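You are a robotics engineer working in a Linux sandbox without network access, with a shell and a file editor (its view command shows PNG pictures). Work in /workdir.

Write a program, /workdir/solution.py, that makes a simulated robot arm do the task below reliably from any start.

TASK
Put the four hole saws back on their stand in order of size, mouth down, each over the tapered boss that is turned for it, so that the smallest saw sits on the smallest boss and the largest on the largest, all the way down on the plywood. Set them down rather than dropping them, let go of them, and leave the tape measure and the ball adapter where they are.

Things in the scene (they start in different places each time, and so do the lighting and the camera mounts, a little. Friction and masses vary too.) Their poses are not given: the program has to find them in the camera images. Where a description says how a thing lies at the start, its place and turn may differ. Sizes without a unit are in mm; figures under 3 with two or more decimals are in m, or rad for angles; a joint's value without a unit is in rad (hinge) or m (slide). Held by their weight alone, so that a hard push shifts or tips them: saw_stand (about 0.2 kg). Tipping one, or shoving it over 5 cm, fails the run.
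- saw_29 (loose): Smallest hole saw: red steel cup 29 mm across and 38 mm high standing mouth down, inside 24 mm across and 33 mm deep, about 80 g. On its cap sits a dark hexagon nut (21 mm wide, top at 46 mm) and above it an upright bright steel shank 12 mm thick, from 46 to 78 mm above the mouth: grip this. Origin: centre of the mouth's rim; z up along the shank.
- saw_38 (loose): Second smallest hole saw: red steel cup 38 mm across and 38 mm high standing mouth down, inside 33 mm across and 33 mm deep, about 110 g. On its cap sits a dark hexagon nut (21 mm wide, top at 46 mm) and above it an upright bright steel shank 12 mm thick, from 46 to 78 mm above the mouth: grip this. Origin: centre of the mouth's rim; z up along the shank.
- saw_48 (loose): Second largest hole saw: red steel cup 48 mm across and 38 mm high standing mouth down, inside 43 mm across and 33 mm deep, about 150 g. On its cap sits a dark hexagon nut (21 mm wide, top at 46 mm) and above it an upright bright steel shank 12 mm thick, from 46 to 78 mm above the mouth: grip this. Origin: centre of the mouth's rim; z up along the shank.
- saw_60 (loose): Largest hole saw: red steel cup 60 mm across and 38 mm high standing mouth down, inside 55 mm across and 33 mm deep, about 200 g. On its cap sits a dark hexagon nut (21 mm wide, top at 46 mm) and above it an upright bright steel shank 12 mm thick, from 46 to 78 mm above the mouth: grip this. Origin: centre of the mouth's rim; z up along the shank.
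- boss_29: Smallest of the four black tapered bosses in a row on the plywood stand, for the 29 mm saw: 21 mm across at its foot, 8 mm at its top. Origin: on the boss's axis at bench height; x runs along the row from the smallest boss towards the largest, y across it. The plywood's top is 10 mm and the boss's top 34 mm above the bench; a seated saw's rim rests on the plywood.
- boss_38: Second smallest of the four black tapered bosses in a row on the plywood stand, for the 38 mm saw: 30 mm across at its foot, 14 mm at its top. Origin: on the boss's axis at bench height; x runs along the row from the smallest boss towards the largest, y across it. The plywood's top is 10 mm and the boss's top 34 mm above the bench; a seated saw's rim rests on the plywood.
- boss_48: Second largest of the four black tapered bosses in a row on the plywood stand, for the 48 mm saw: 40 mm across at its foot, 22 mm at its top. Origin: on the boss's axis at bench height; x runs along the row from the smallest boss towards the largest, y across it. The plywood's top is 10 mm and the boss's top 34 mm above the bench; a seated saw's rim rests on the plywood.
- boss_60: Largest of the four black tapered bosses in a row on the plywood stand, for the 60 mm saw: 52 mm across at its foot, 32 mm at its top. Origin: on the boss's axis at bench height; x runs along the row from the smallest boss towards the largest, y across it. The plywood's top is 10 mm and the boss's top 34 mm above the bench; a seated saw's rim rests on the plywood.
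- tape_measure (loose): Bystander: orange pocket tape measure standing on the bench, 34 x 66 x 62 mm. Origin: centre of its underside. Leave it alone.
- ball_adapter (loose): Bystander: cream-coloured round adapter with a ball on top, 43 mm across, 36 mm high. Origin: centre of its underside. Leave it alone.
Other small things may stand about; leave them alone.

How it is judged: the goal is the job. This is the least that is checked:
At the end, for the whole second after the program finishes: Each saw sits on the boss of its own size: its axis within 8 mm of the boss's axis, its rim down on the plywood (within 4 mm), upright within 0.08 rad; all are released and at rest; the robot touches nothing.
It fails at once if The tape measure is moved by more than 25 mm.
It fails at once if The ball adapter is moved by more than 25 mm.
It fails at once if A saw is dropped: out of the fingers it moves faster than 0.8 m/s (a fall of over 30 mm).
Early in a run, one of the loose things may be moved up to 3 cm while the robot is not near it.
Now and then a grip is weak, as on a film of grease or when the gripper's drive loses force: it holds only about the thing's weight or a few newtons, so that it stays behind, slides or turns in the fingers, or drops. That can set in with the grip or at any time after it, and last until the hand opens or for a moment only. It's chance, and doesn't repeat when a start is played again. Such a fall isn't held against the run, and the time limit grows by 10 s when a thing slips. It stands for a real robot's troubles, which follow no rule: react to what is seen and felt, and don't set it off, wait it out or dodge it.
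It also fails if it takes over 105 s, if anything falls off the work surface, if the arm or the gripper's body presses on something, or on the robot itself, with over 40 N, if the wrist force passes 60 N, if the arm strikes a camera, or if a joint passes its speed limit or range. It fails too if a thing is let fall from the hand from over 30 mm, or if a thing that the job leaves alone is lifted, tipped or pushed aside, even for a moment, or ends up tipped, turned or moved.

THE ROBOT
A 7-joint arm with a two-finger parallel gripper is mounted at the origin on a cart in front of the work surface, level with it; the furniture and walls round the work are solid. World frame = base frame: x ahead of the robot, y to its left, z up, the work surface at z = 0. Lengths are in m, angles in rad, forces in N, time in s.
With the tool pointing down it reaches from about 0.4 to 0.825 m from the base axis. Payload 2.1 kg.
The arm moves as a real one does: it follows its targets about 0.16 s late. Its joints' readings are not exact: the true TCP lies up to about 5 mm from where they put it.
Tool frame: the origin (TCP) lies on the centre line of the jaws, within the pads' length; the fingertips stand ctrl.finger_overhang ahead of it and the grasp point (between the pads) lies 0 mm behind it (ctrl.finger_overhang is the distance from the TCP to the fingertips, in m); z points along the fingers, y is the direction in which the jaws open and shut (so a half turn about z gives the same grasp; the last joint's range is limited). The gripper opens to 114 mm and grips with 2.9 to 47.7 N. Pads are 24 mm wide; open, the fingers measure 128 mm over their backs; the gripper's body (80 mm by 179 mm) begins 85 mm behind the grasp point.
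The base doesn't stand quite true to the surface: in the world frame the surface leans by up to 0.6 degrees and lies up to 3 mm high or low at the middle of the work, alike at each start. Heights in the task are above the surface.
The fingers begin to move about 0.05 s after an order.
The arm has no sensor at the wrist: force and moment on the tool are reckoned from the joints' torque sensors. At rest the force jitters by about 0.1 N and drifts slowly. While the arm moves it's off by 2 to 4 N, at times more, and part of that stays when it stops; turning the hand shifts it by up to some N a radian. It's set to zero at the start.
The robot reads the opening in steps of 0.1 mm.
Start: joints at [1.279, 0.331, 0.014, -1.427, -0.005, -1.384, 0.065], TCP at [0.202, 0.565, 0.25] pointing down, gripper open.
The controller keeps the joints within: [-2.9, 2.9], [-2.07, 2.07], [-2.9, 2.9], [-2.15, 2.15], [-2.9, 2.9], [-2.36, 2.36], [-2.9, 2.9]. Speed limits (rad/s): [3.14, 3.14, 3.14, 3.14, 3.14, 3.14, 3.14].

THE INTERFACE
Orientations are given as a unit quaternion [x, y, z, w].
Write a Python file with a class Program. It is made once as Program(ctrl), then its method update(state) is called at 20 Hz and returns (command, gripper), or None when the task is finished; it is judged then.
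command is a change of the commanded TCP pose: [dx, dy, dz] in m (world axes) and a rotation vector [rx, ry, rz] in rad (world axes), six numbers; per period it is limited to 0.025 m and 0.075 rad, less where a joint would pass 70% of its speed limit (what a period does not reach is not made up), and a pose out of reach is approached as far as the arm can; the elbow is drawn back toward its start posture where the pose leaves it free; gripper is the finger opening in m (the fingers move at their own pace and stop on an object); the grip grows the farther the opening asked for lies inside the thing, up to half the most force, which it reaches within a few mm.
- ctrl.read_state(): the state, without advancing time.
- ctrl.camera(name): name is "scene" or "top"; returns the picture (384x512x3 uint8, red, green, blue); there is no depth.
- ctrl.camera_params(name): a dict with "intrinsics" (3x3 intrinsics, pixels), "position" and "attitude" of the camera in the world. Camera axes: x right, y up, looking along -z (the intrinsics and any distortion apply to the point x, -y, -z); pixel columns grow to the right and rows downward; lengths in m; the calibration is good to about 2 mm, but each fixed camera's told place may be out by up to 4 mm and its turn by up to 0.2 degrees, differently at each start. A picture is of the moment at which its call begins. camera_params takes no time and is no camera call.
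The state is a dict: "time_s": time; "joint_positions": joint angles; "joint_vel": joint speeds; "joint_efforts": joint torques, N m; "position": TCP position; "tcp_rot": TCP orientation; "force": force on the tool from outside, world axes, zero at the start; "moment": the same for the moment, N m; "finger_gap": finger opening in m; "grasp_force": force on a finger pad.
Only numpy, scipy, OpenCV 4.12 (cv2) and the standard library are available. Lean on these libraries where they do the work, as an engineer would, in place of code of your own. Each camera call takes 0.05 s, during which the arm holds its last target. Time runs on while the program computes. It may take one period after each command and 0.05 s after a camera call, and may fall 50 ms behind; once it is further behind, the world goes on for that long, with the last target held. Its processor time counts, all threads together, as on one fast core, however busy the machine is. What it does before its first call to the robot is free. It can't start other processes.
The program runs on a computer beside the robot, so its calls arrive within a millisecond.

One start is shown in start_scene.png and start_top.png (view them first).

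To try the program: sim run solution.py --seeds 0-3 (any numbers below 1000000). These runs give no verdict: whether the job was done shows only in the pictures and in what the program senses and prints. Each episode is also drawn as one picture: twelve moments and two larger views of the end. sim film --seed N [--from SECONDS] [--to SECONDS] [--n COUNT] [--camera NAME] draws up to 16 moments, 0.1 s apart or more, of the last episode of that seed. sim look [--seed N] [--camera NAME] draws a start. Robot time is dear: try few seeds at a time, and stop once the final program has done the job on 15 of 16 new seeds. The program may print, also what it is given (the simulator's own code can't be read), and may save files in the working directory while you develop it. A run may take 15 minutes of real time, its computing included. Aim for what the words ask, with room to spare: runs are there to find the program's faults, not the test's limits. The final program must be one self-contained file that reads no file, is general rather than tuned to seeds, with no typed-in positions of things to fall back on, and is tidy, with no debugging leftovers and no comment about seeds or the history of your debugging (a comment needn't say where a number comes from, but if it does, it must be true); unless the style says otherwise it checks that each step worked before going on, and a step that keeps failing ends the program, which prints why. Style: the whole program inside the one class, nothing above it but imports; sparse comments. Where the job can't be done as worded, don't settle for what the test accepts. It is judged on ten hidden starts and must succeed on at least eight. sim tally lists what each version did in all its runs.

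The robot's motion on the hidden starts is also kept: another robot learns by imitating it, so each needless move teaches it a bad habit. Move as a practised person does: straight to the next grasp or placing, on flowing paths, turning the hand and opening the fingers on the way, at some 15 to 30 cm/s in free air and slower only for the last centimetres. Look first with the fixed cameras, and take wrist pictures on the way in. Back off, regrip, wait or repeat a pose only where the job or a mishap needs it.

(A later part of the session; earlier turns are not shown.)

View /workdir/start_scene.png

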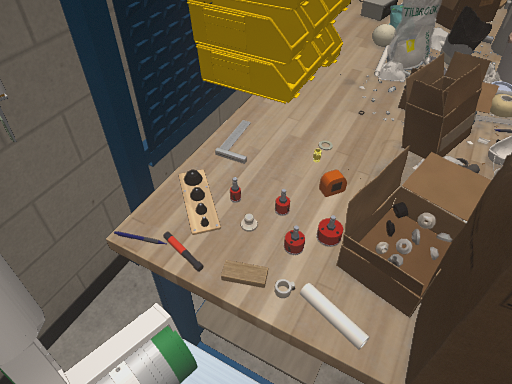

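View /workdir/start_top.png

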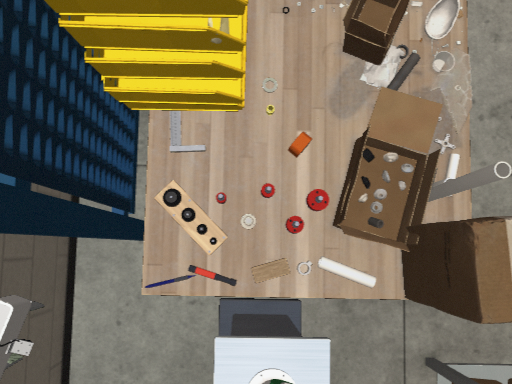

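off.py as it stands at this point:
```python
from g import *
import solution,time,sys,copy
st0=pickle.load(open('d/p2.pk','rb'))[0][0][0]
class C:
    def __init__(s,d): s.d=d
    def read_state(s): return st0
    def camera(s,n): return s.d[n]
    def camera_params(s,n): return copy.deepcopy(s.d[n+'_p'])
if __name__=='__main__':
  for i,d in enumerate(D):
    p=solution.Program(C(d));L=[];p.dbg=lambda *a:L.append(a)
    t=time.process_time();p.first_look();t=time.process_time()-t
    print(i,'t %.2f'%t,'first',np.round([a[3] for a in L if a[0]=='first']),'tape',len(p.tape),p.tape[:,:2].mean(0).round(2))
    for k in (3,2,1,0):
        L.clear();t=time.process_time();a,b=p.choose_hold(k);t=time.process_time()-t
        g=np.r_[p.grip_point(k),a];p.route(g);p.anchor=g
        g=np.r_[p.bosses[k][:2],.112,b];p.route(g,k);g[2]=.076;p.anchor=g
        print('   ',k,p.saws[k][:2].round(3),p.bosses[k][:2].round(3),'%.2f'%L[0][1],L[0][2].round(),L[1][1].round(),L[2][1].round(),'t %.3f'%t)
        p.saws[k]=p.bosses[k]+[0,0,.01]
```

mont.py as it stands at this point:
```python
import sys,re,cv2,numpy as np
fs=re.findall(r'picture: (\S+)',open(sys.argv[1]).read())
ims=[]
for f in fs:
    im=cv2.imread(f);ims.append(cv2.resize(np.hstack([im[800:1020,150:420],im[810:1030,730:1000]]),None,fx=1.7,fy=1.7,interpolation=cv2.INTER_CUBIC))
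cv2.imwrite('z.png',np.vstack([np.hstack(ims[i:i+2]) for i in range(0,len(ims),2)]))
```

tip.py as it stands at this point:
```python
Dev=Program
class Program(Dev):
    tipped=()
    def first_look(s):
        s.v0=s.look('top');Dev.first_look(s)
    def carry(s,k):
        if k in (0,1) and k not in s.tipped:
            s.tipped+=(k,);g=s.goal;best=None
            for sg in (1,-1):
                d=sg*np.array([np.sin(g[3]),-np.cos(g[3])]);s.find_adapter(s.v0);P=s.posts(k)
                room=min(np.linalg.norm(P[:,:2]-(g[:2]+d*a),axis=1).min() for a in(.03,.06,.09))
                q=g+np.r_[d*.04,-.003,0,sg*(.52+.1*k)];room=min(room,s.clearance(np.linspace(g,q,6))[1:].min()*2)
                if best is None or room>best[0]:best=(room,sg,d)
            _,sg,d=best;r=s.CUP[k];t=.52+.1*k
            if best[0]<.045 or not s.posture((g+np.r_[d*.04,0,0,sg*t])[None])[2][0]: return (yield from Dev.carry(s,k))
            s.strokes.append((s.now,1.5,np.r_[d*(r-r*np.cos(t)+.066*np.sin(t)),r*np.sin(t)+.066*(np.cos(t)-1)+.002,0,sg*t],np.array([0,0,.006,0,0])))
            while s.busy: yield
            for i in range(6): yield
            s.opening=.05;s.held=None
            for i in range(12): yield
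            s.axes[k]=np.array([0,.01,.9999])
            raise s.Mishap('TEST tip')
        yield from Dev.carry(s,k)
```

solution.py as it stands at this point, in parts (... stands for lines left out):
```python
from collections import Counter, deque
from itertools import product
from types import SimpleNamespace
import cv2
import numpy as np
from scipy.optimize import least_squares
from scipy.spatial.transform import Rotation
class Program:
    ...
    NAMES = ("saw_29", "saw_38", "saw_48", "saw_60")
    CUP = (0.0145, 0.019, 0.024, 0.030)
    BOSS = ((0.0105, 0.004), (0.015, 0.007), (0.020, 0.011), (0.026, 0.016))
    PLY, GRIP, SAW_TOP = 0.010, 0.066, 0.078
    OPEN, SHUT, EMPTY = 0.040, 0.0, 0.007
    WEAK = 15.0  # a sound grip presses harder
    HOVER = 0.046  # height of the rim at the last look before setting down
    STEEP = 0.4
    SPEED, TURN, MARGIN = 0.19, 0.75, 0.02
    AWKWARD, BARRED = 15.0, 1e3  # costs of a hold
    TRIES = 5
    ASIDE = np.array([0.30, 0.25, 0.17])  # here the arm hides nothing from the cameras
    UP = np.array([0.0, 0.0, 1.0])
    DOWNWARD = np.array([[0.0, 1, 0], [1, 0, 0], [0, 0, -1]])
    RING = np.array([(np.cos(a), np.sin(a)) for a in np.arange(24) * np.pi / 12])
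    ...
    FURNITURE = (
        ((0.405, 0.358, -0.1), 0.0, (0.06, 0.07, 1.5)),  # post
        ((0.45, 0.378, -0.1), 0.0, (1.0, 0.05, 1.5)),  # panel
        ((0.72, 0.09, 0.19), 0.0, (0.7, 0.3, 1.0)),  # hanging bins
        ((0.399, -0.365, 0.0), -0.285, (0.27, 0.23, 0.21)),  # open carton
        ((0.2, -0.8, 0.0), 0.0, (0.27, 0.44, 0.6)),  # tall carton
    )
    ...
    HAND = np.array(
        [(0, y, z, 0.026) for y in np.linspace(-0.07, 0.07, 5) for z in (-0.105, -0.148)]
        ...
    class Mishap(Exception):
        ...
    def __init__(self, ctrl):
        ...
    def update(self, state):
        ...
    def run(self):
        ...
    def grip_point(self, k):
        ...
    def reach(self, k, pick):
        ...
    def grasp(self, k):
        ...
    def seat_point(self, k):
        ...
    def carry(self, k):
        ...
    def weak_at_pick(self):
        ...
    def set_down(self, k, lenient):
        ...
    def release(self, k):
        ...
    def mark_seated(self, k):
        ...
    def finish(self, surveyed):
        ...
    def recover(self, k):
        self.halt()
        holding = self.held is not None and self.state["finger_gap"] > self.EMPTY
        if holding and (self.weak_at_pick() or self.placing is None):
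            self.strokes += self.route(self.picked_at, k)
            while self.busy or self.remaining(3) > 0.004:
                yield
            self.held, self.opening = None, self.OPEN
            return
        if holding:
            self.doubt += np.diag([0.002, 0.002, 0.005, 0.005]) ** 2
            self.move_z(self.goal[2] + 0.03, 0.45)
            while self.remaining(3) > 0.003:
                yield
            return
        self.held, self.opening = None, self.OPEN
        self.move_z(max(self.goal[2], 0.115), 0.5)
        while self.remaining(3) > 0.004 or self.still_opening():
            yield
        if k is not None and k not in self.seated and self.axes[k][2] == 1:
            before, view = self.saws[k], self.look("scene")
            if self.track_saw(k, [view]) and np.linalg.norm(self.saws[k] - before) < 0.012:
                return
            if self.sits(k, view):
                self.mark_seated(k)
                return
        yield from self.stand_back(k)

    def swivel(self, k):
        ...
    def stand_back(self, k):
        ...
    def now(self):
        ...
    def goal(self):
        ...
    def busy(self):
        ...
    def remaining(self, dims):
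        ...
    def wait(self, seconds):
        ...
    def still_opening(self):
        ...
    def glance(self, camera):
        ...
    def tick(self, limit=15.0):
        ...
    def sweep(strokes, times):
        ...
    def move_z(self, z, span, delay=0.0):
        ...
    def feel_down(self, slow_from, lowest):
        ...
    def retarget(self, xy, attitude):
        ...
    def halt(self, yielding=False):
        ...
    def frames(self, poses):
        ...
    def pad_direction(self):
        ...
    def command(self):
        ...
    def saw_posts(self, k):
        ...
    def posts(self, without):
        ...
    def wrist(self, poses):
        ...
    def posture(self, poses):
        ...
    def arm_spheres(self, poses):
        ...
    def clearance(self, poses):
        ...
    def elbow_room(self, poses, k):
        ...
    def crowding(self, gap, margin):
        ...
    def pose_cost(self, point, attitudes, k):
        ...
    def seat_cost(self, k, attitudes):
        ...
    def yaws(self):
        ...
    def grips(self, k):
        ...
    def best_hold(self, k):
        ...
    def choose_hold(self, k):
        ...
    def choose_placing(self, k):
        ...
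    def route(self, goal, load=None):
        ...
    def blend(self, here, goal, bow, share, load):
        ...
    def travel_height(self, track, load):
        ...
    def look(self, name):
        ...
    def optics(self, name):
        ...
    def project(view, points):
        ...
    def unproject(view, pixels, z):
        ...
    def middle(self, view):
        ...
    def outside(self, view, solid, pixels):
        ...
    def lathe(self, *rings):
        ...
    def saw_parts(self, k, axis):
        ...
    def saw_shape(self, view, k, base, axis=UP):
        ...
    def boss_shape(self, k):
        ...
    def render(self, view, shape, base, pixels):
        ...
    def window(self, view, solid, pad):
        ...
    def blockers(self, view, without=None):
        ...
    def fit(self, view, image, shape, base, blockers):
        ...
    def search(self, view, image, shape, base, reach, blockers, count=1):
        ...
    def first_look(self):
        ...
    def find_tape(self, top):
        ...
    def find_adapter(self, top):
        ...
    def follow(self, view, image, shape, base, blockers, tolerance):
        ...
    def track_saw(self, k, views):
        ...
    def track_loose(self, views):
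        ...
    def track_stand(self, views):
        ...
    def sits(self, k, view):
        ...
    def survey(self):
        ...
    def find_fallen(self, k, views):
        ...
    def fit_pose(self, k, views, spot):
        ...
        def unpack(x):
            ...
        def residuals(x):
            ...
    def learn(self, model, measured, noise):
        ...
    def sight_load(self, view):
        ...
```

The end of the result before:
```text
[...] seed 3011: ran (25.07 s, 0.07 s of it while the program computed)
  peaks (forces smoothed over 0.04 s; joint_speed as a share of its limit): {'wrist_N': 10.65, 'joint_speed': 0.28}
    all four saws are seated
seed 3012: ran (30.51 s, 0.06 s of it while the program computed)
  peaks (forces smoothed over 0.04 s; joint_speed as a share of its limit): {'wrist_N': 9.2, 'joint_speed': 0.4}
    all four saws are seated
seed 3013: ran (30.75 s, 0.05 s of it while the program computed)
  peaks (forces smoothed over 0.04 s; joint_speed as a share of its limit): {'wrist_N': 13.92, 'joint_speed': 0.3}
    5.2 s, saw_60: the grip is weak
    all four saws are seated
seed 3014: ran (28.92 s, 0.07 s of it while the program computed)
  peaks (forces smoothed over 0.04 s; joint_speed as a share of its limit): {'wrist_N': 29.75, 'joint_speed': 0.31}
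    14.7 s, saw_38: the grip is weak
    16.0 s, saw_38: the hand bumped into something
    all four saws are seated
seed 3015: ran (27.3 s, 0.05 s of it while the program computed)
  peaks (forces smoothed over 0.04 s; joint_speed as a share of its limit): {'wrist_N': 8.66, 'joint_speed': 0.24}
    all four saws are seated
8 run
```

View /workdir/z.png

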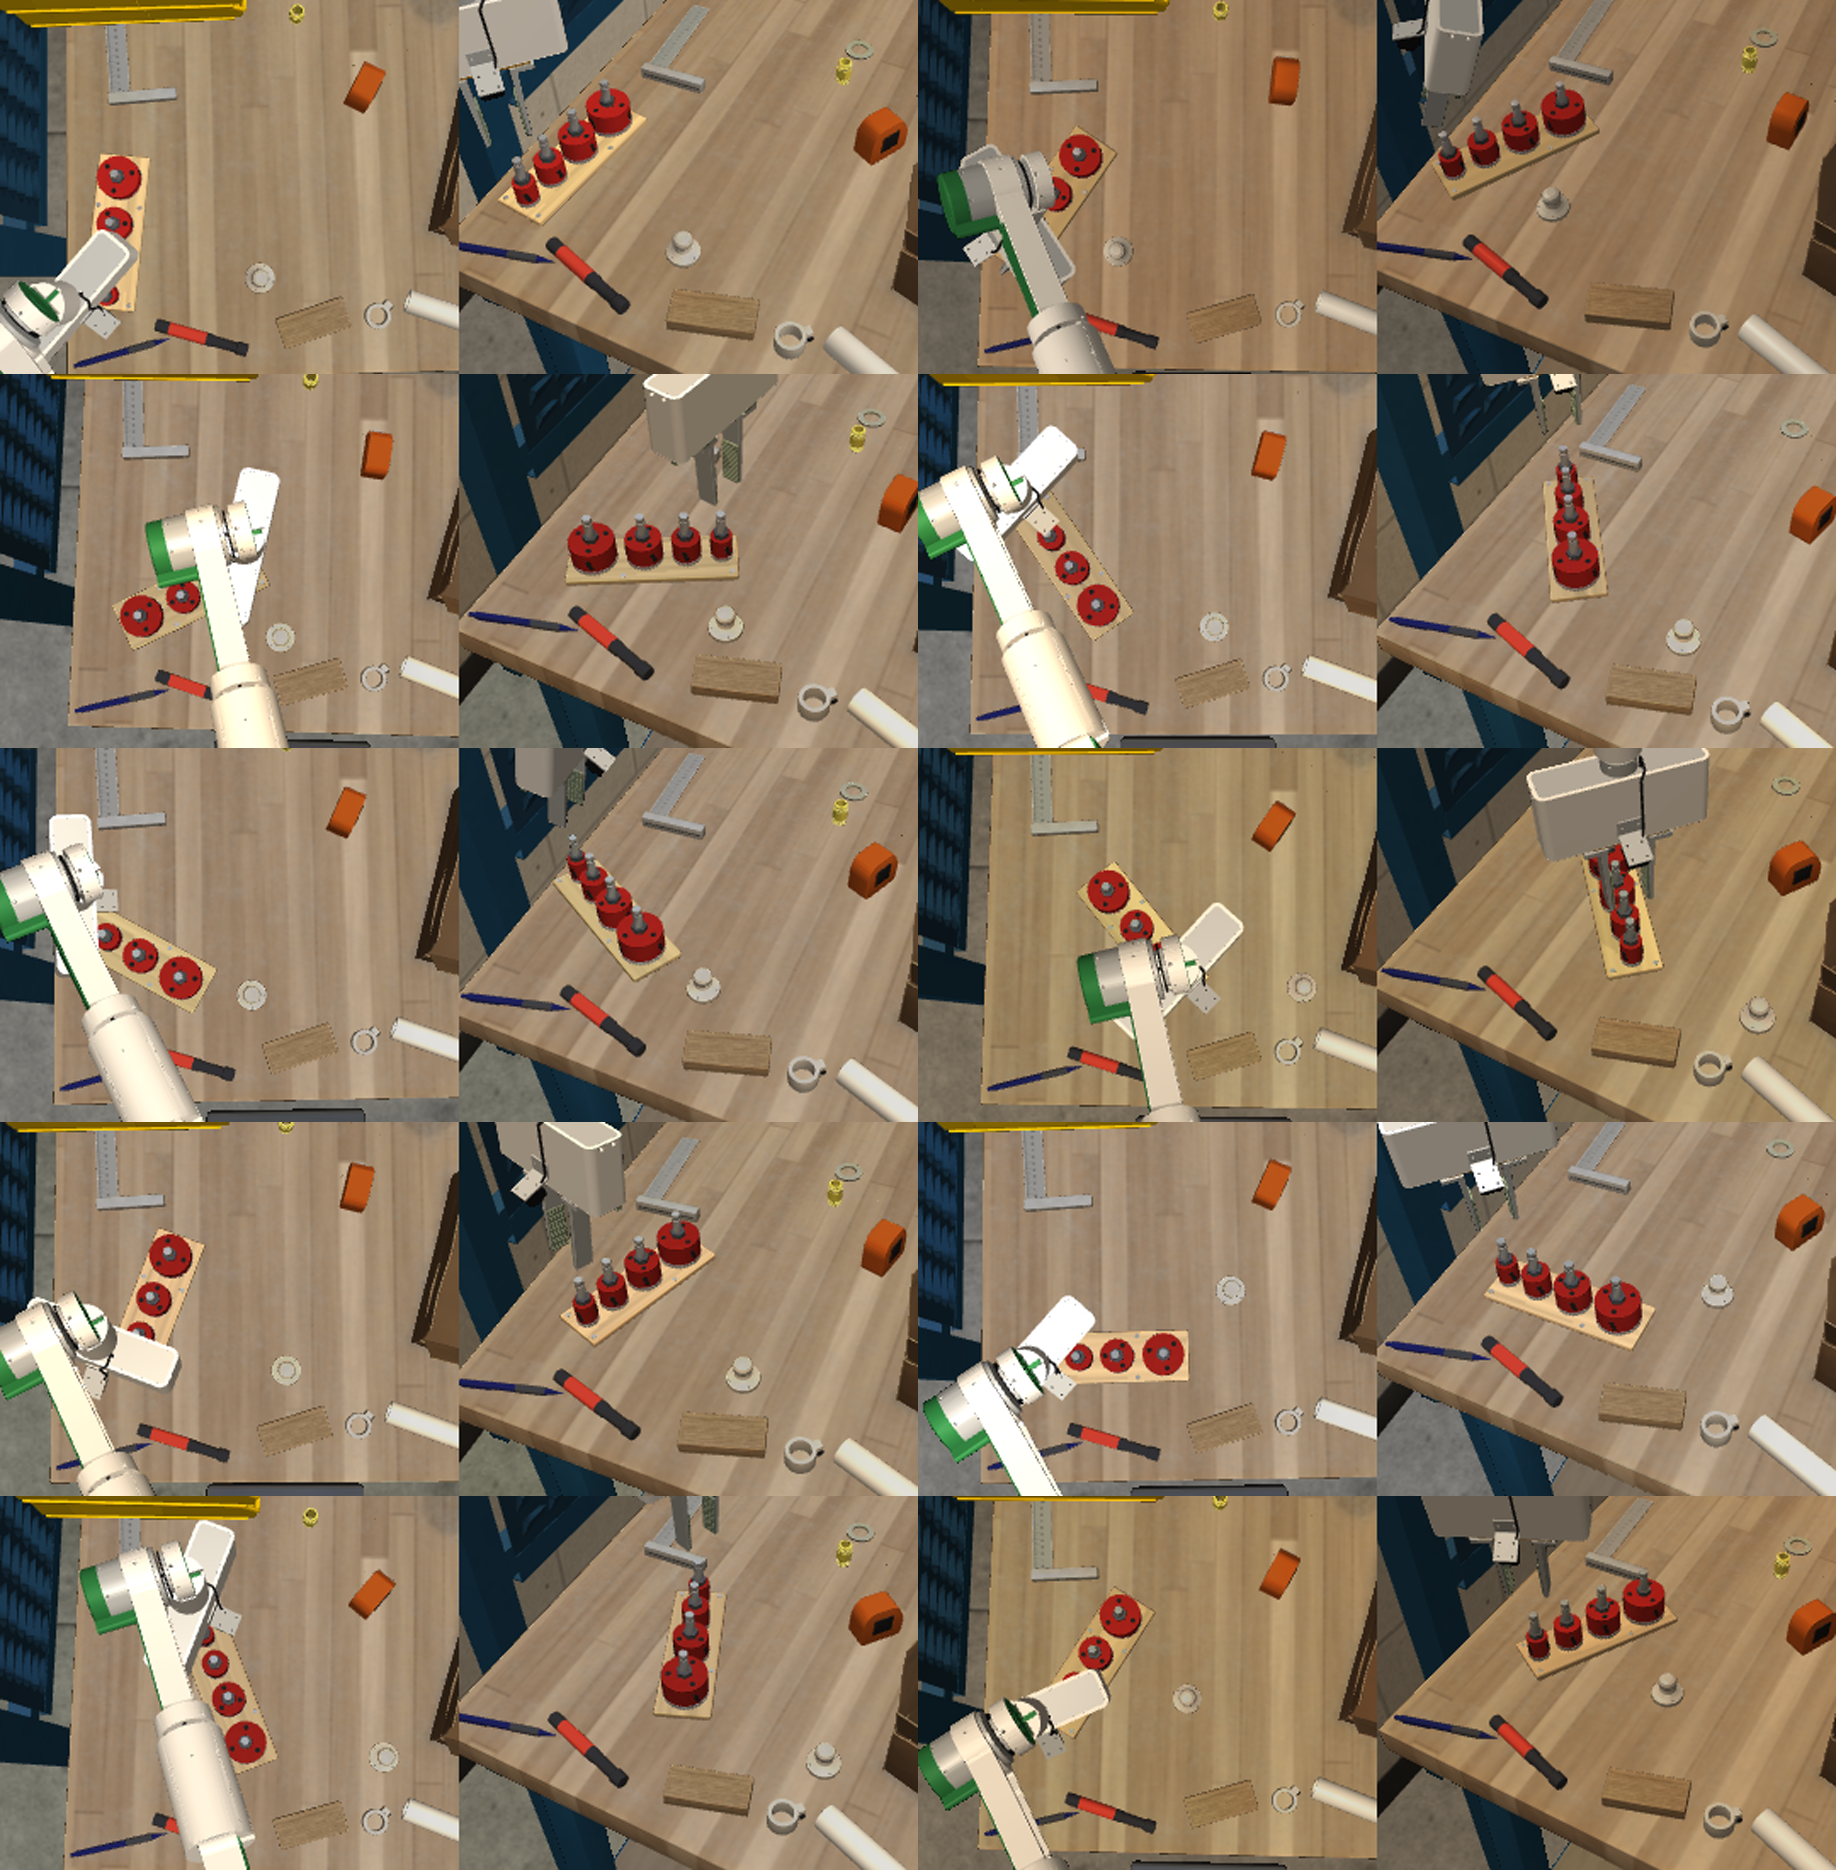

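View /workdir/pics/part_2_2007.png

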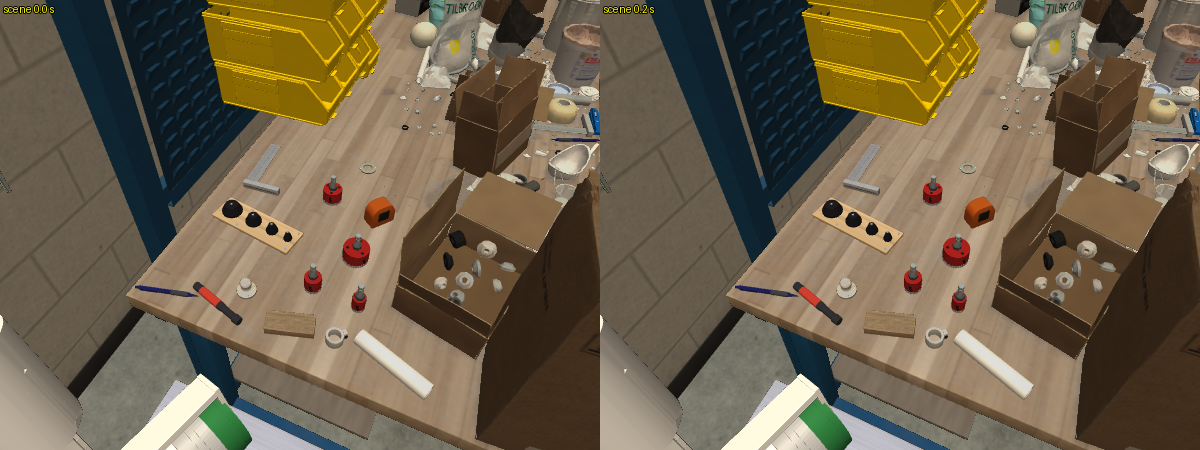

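```bash
cd /workdir; sim film --seed 3014 --from 14.5 --to 16.8 --n 12; cat > sw2.py <<'E'
from off import *
rng=np.random.default_rng(2);p0=solution.Program(C(D[0]));p0.first_look();res=[]
for n in range(200):
    p=solution.Program(C(D[0]));p.tape=p0.tape
    s=np.array([rng.uniform(.41,.52),rng.uniform(-.11,.1),0]);b=np.array([rng.uniform(.38,.62),rng.uniform(.2,.325),0])
    p.saws={0:s};p.axes={0:p.UP};p.bosses={0:b};a,pl=p.choose_hold(0);row=[*s[:2],*b[:2],*a]
    for g,l in((np.r_[p.grip_point(0),a],None),(np.r_[b[:2],.112,pl],0)):
        P=p.goal+p.sweep(p.route(g,l),np.linspace(0,8,200));p.anchor=g
        sp=np.linalg.norm(p.wrist(P)-[0,0,.214],axis=1);row+=[np.arccos((sp**2-.475**2-.452**2)/(2*.475*.452)).max(),p.clearance(P).min()]
    res.append(row)
r=np.array(res);np.set_printoptions(precision=3,suppress=True,linewidth=200);print(r[np.argsort(-np.maximum(r[:,6],r[:,8]))[:10]],r[:,[7,9]].min(0))
E
OMP_NUM_THREADS=1 python3 sw2.py; cp $(ls -t pics/part* | head -1) z.png
```

View /workdir/z.png

```text
picture: /workdir/pics/part_3_3014.png
[[ 0.419 -0.057  0.527  0.304 -0.141  0.24   2.162  0.02   2.097  0.02 ]
 [ 0.415 -0.048  0.603  0.298  0.059  0.24   2.151  0.034  2.079  0.02 ]
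 [ 0.432 -0.063  0.573  0.321 -0.141  0.24   2.145  0.015  2.063  0.015]
 [ 0.433 -0.056  0.492  0.302 -0.141  0.24   2.143  0.023  2.069  0.023]
 [ 0.416 -0.011  0.584  0.296  0.059  0.24   2.138  0.039  2.097  0.038]
 [ 0.418 -0.077  0.414  0.257  0.059  0.12   2.135  0.023  2.075  0.023]
 [ 0.47  -0.036  0.469  0.316 -0.341  0.36   2.134  0.021  2.05   0.021]
 [ 0.422 -0.02   0.486  0.289  0.059  0.24   2.132  0.038  2.079  0.043]
 [ 0.434 -0.015  0.416  0.315 -0.141  0.24   2.13   0.037  2.09   0.026]
 [ 0.411 -0.048  0.382  0.303  0.259  0.12   2.128  0.038  2.09   0.023]] [0.015 0.015]
```

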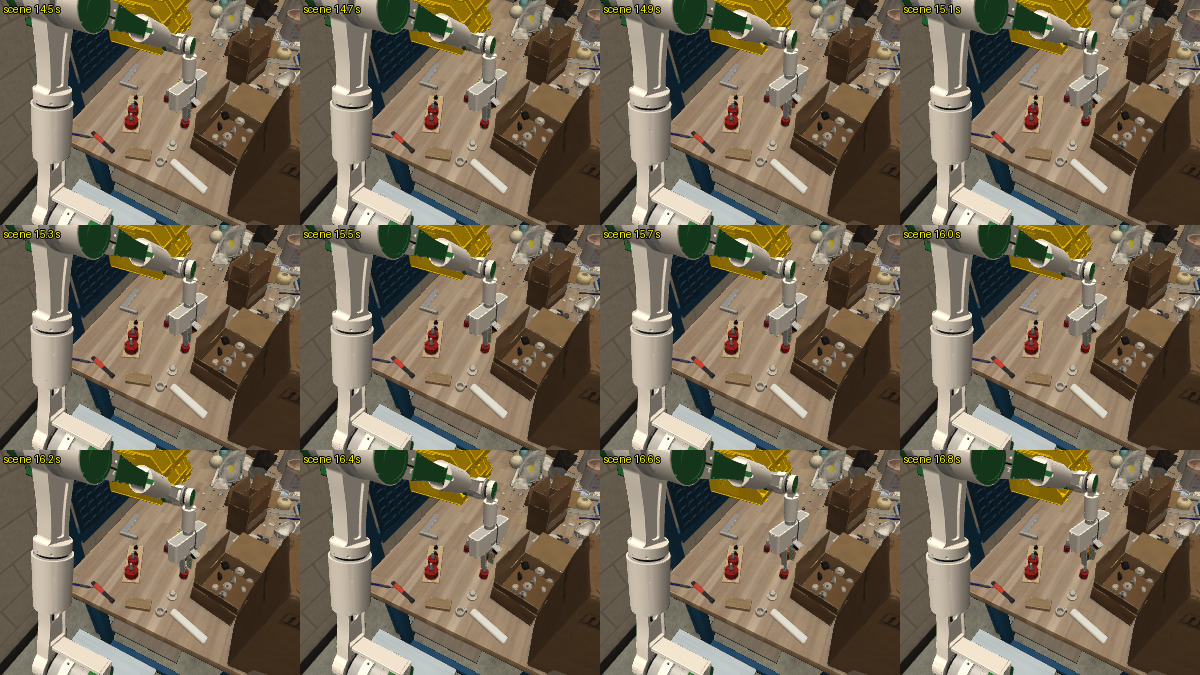

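```bash
cd /workdir; python3 - <<'E'
exec(open('ed.py').read())
rep('''            while self.busy or self.remaining(3) > 0.004:
                yield
''','''            while (self.busy or self.remaining(3) > 0.004) and self.state["force"][2] - self.calm_force[2] < 5:
                yield
            self.halt(yielding=True)
''')
save()
open('dev.py','w').write(s+'''
Dev=Program
class Program(Dev):
    done=();fake=False
    def weak_at_pick(s):
        if s.held in(3,1) and s.held not in s.done and s.state['position'][2]>s.picked_at[2]+.004:
            s.done+=(s.held,);s.picked_at=s.picked_at-[0,0,.007,0,0];s.fake=True;return True
        if s.fake: s.fake=False;return True
        return Dev.weak_at_pick(s)
''')
E
sim run dev.py --seeds 3014 | grep -v drawn; sim run solution.py --seeds 4000-4007 > f1.txt; grep -v -e drawn -e printed f1.txt; python3 mont.py f1.txt; cp z.png z1.png; sim run solution.py --seeds 4008-4015 > f2.txt; grep -v -e drawn -e printed f2.txt; python3 mont.py f2.txt
```

View /workdir/z1.png

View /workdir/z.png

```text
seed 3014: ran (31.28 s, 0.13 s of it while the program computed)
  peaks (forces smoothed over 0.04 s; joint_speed as a share of its limit): {'wrist_N': 13.81, 'joint_speed': 0.24}
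  printed:
    4.9 s, saw_60: the grip is weak
    5.6 s, saw_60: the hand bumped into something
    18.0 s, saw_38: the grip is weak
    18.7 s, saw_38: the hand bumped into something
    all four saws are seated
1 run
seed 4000: ran (25.62 s, 0.07 s of it while the program computed)
  peaks (forces smoothed over 0.04 s; joint_speed as a share of its limit): {'wrist_N': 13.68, 'joint_speed': 0.37}
    all four saws are seated
seed 4001: ran (27.51 s, 0.06 s of it while the program computed)
  peaks (forces smoothed over 0.04 s; joint_speed as a share of its limit): {'wrist_N': 12.46, 'joint_speed': 0.28}
    all four saws are seated
seed 4002: ran (27.83 s, 0.08 s of it while the program computed)
  peaks (forces smoothed over 0.04 s; joint_speed as a share of its limit): {'wrist_N': 11.23, 'joint_speed': 0.42}
    all four saws are seated
seed 4003: ran (25.97 s, 0.07 s of it while the program computed)
  peaks (forces smoothed over 0.04 s; joint_speed as a share of its limit): {'wrist_N': 10.92, 'joint_speed': 0.35}
    all four saws are seated
seed 4004: ran (28.66 s, 0.06 s of it while the program computed)
  peaks (forces smoothed over 0.04 s; joint_speed as a share of its limit): {'wrist_N': 9.84, 'joint_speed': 0.29}
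    all four saws are seated
seed 4005: ran (30.47 s, 0.07 s of it while the program computed)
  peaks (forces smoothed over 0.04 s; joint_speed as a share of its limit): {'wrist_N': 11.57, 'joint_speed': 0.41}
    5.6 s, saw_60: the grip is weak
    all four saws are seated
seed 4006: ran (29.38 s, 0.13 s of it while the program computed)
  peaks (forces smoothed over 0.04 s; joint_speed as a share of its limit): {'wrist_N': 8.87, 'joint_speed': 0.2}
    10.8 s, saw_48: the grip is weak
    all four saws are seated
seed 4007: ran (27.37 s, 0.12 s of it while the program computed)
  peaks (forces smoothed over 0.04 s; joint_speed as a share of its limit): {'wrist_N': 10.46, 'joint_speed': 0.28}
    all four saws are seated
8 run
seed 4008: ran (24.92 s, 0.12 s of it while the program computed)
  peaks (forces smoothed over 0.04 s; joint_speed as a share of its limit): {'wrist_N': 9.22, 'joint_speed': 0.39}
    all four saws are seated
seed 4009: ran (29.12 s, 0.07 s of it while the program computed)
  peaks (forces smoothed over 0.04 s; joint_speed as a share of its limit): {'wrist_N': 12.32, 'joint_speed': 0.43}
    16.6 s, saw_38: the grip is weak
    all four saws are seated
seed 4010: ran (25.7 s)
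  peaks (forces smoothed over 0.04 s; joint_speed as a share of its limit): {'wrist_N': 9.42, 'joint_speed': 0.42}
    all four saws are seated
seed 4011: ran (30.77 s, 0.12 s of it while the program computed)
  peaks (forces smoothed over 0.04 s; joint_speed as a share of its limit): {'wrist_N': 13.93, 'joint_speed': 0.38}
    12.3 s, saw_48: the grip is weak
    all four saws are seated
seed 4012: ran (28.03 s, 0.08 s of it while the program computed)
  peaks (forces smoothed over 0.04 s; joint_speed as a share of its limit): {'wrist_N': 17.73, 'joint_speed': 0.43}
    all four saws are seated
seed 4013: ran (27.0 s, 0.05 s of it while the program computed)
  peaks (forces smoothed over 0.04 s; joint_speed as a share of its limit): {'wrist_N': 11.53, 'joint_speed': 0.35}
    all four saws are seated
seed 4014: ran (30.0 s)
  peaks (forces smoothed over 0.04 s; joint_speed as a share of its limit): {'wrist_N': 8.98, 'joint_speed': 0.36}
    15.8 s, saw_38: the grip is weak
    all four saws are seated
seed 4015: ran (26.6 s, 0.05 s of it while the program computed)
  peaks (forces smoothed over 0.04 s; joint_speed as a share of its limit): {'wrist_N': 20.54, 'joint_speed': 0.27}
    9.3 s, saw_48: the grip is weak
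    all four saws are seated
8 run
```

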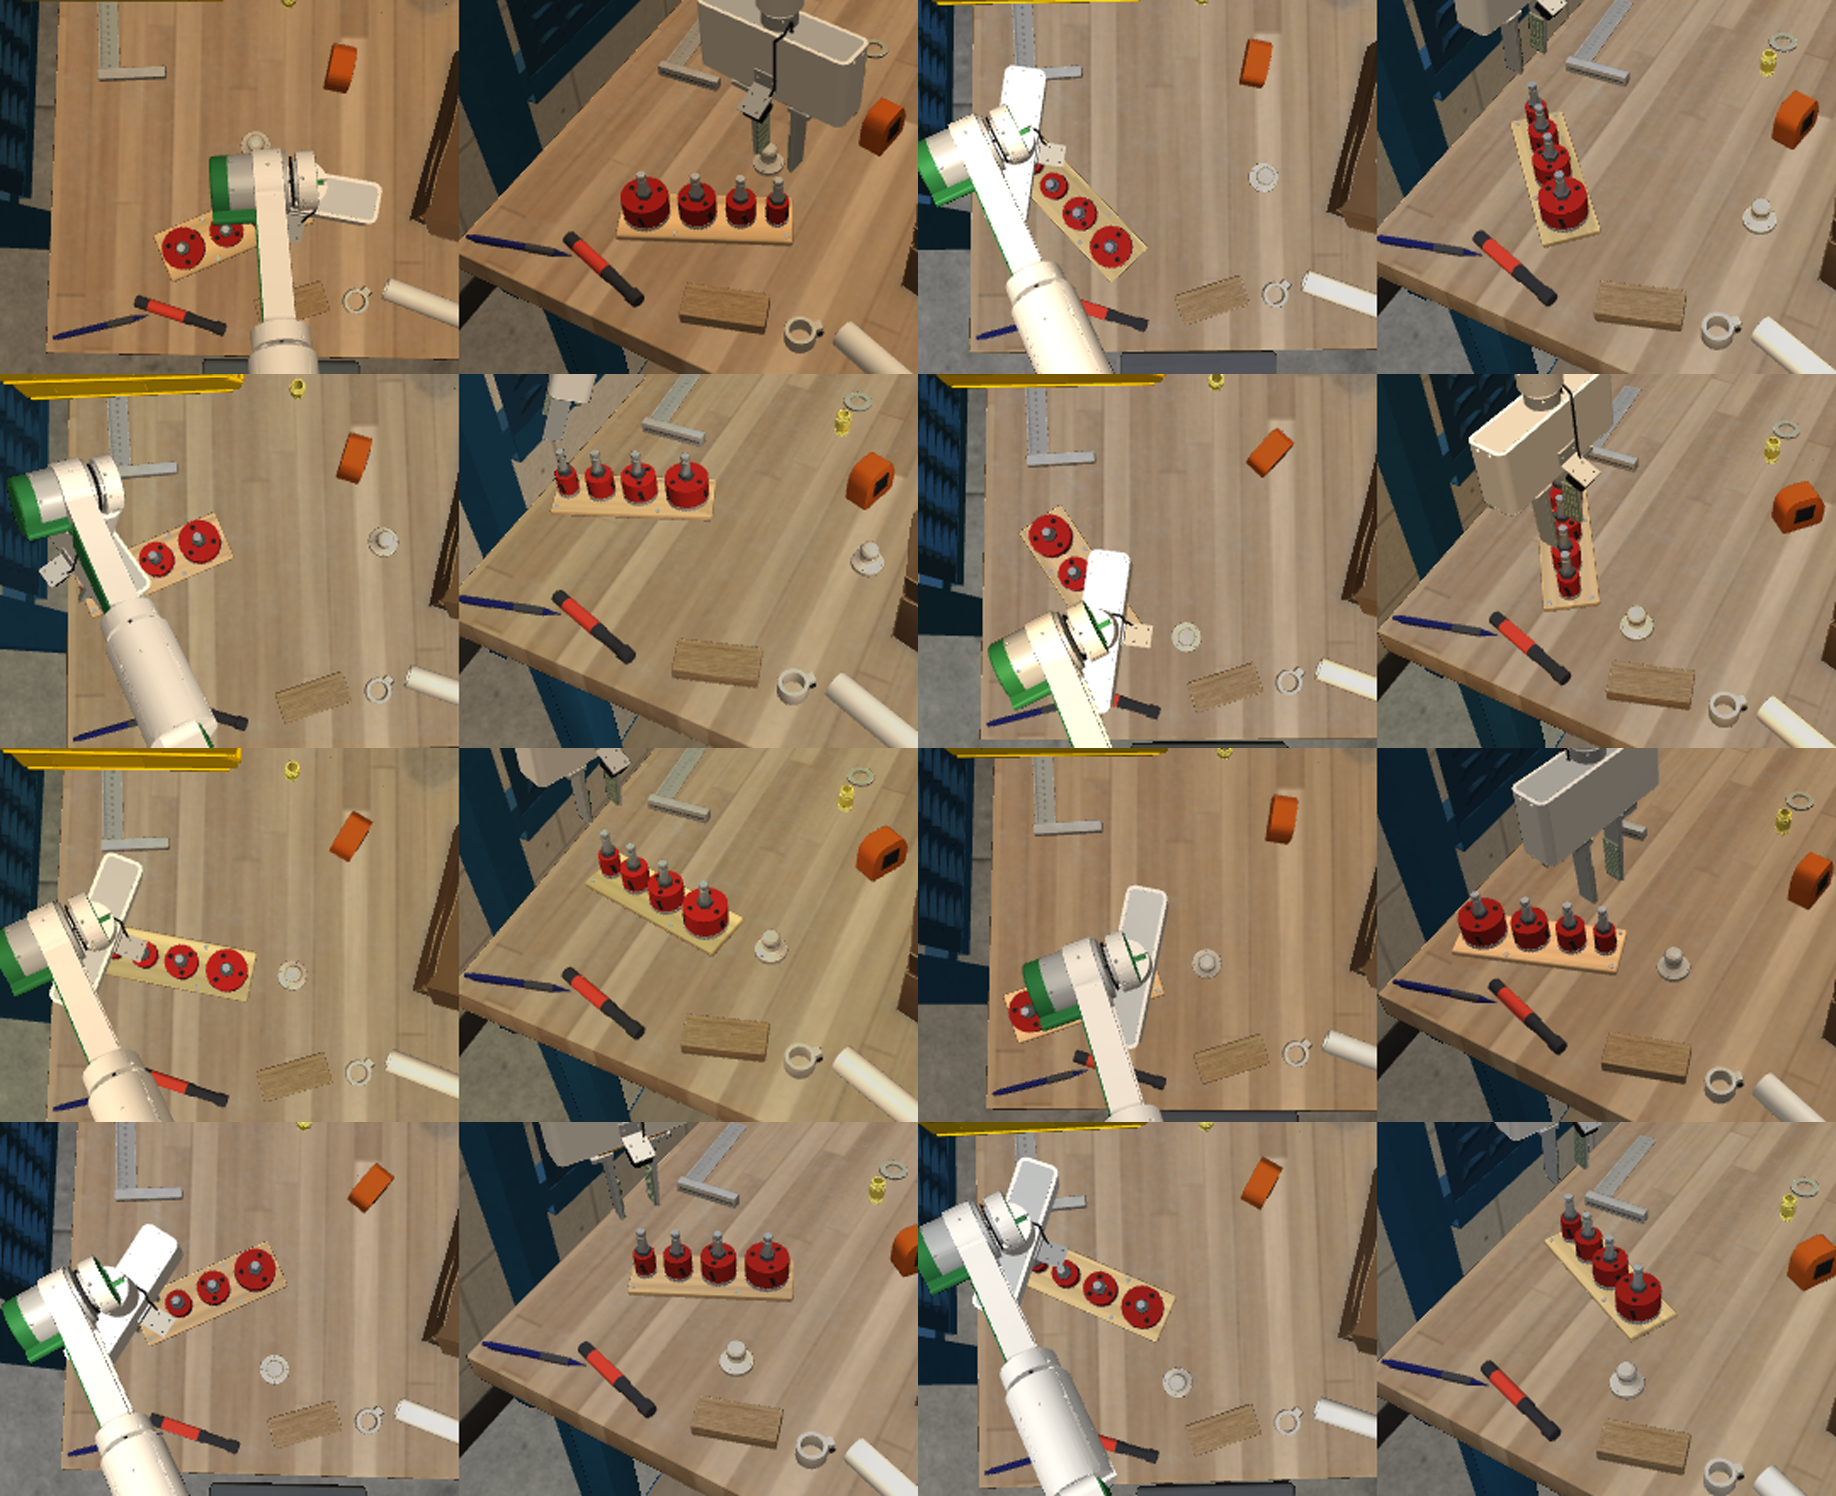

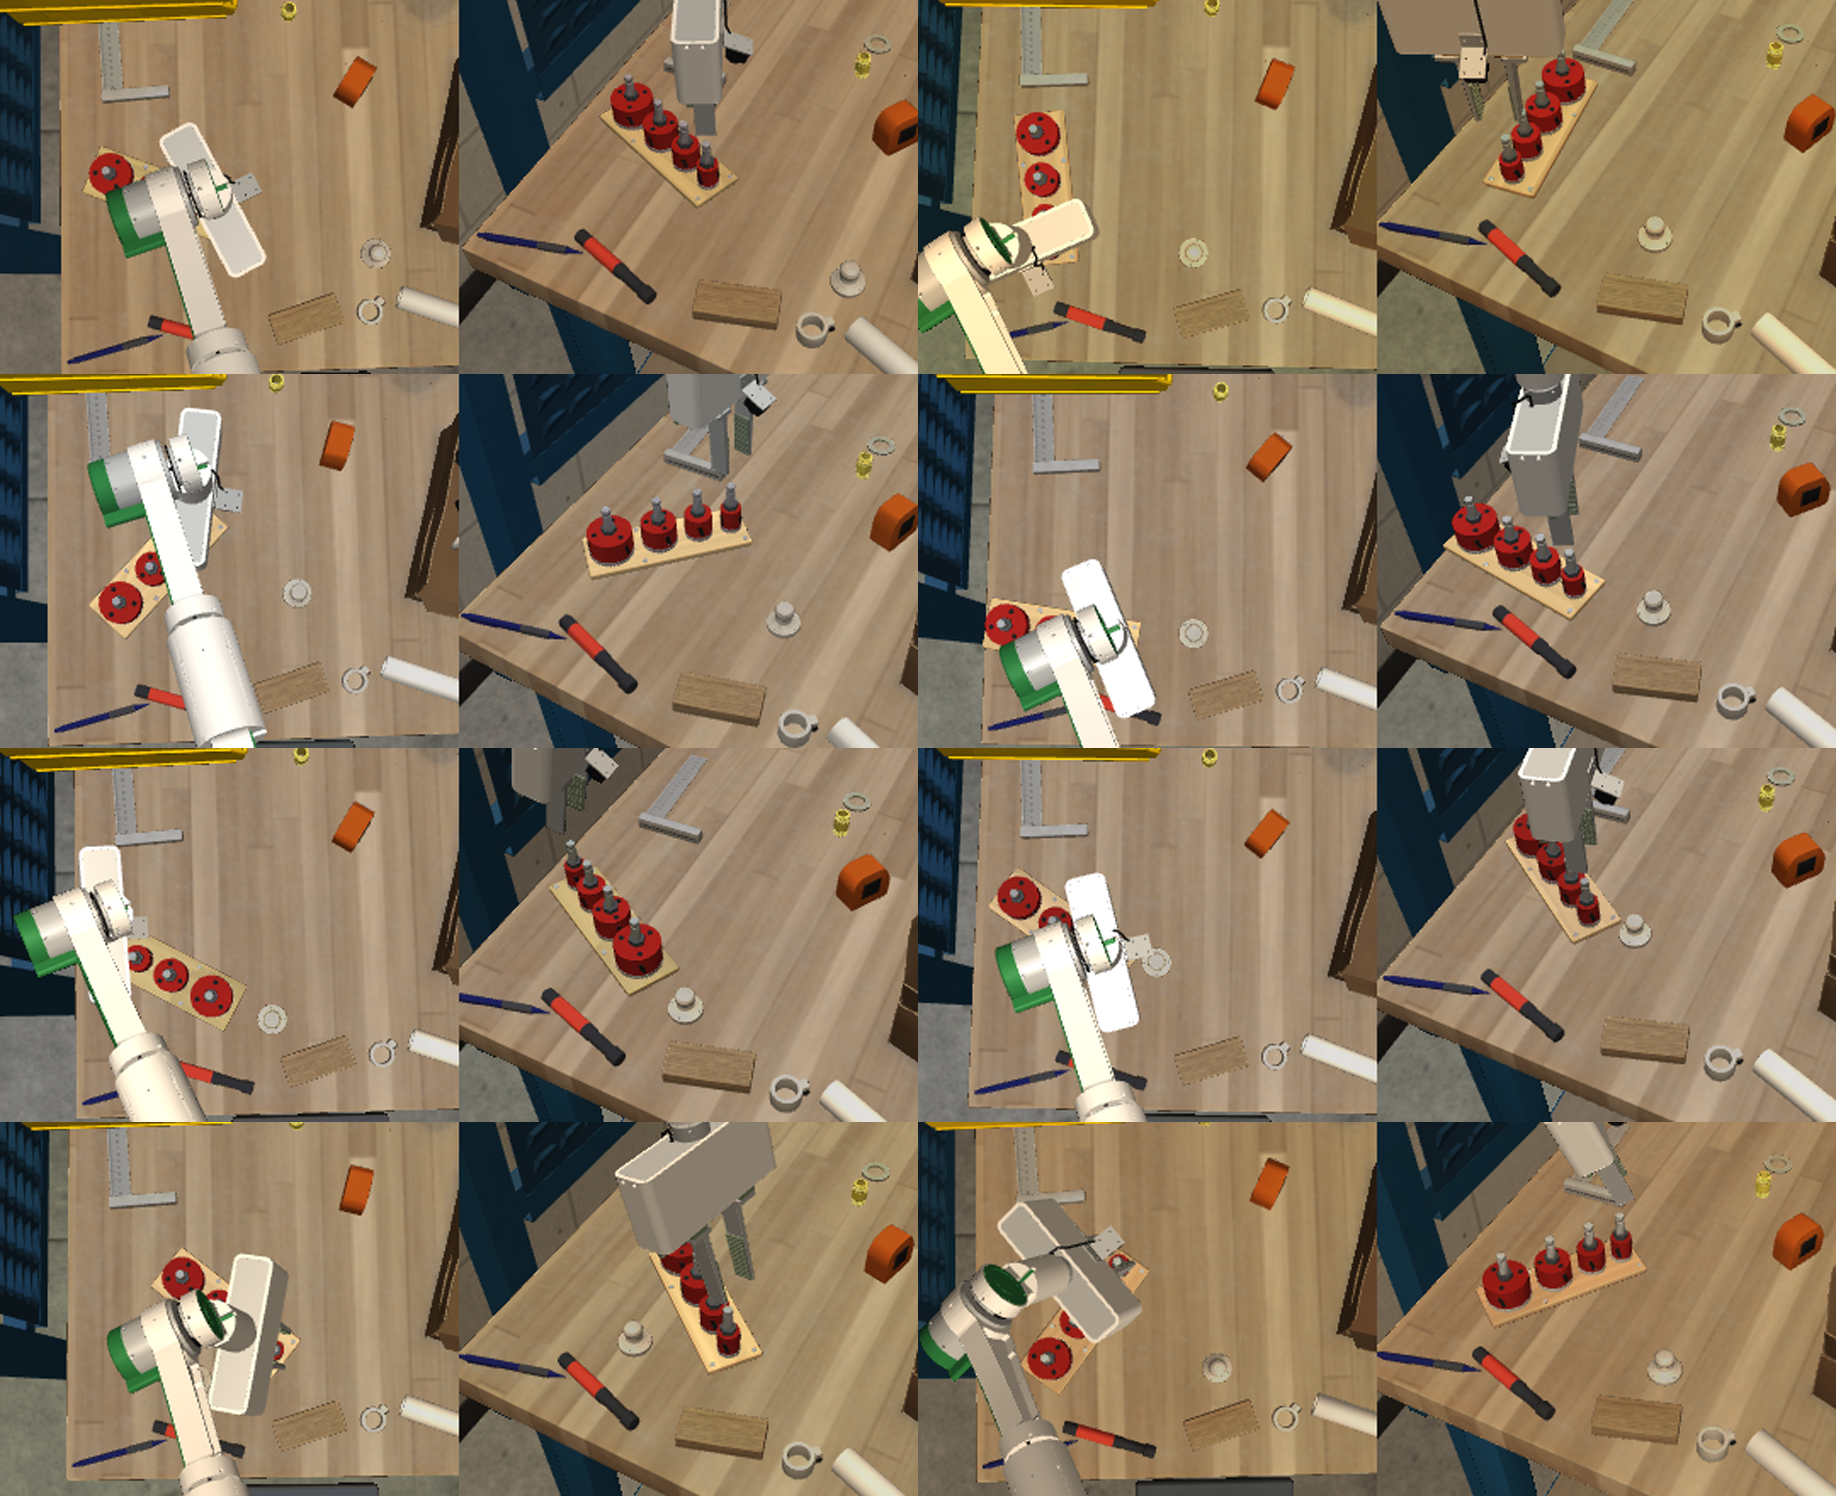

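```bash
cd /workdir; sim tally | tail -25; mkdir -p /tmp/scratch; for f in *; do case $f in solution.py|pics|start_*) ;; *) mv $f /tmp/scratch/;; esac; done; ls; grep -n "open(\|seed\|dbg" solution.py; head -12 solution.py
```

```text
versions 1-5: 28 runs
version 6, dev.py: 2 runs, on seeds 1-2; peak wrist force 42 N, highest fall 1 mm, largest shift of a thing to be left alone 0 mm
version 7, dev.py: 3 runs, on seeds 2,7,9; peak wrist force 26 N, highest fall 3 mm, largest shift of a thing to be left alone 10 mm
version 8, dev.py: 4 runs, on seeds 3,5,10-11; peak wrist force 14 N, highest fall 4 mm, largest shift of a thing to be left alone 0 mm
version 9, dev.py: 8 runs, on seeds 100-107; peak wrist force 14 N, highest fall 0 mm, largest shift of a thing to be left alone 0 mm
version 10, dev.py: 4 runs, on seeds 1-2,5,7; peak wrist force 10 N, highest fall 10 mm, largest shift of a thing to be left alone 0 mm
version 11, dev.py: 4 runs, on seeds 1-2,5,7; peak wrist force 25 N, highest fall 5 mm, largest shift of a thing to be left alone 0 mm
version 12, dev.py: 1 runs, on seeds 2; peak wrist force 17 N, highest fall 1 mm, largest shift of a thing to be left alone 0 mm
version 13, solution.py: 8 runs, on seeds 2000-2007; peak wrist force 14 N, highest fall 0 mm, largest shift of a thing to be left alone 0 mm
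version 14, dev.py: 1 runs, on seeds 2006; peak wrist force 12 N, highest fall 0 mm, largest shift of a thing to be left alone 0 mm
version 15, solution.py: 18 runs, on seeds 0,2006,3000-3015; peak wrist force 30 N, highest fall 0 mm, largest shift of a thing to be left alone 0 mm
version 16, dev.py: 1 runs, on seeds 3014; peak wrist force 14 N, highest fall 0 mm, largest shift of a thing to be left alone 0 mm
version 17, solution.py as it stands: 16 runs, on seeds 4000-4015; peak wrist force 20 N, highest fall 0 mm, largest shift of a thing to be left alone 0 mm
pics
solution.py
start_scene.png
start_top.png
from collections import Counter, deque
from itertools import product
from types import SimpleNamespace

import cv2
import numpy as np
from scipy.optimize import least_squares
from scipy.spatial.transform import Rotation


class Program:
    """Seats four hole saws on their bosses. Hand poses are [x, y, z, yaw, tilt]:
```

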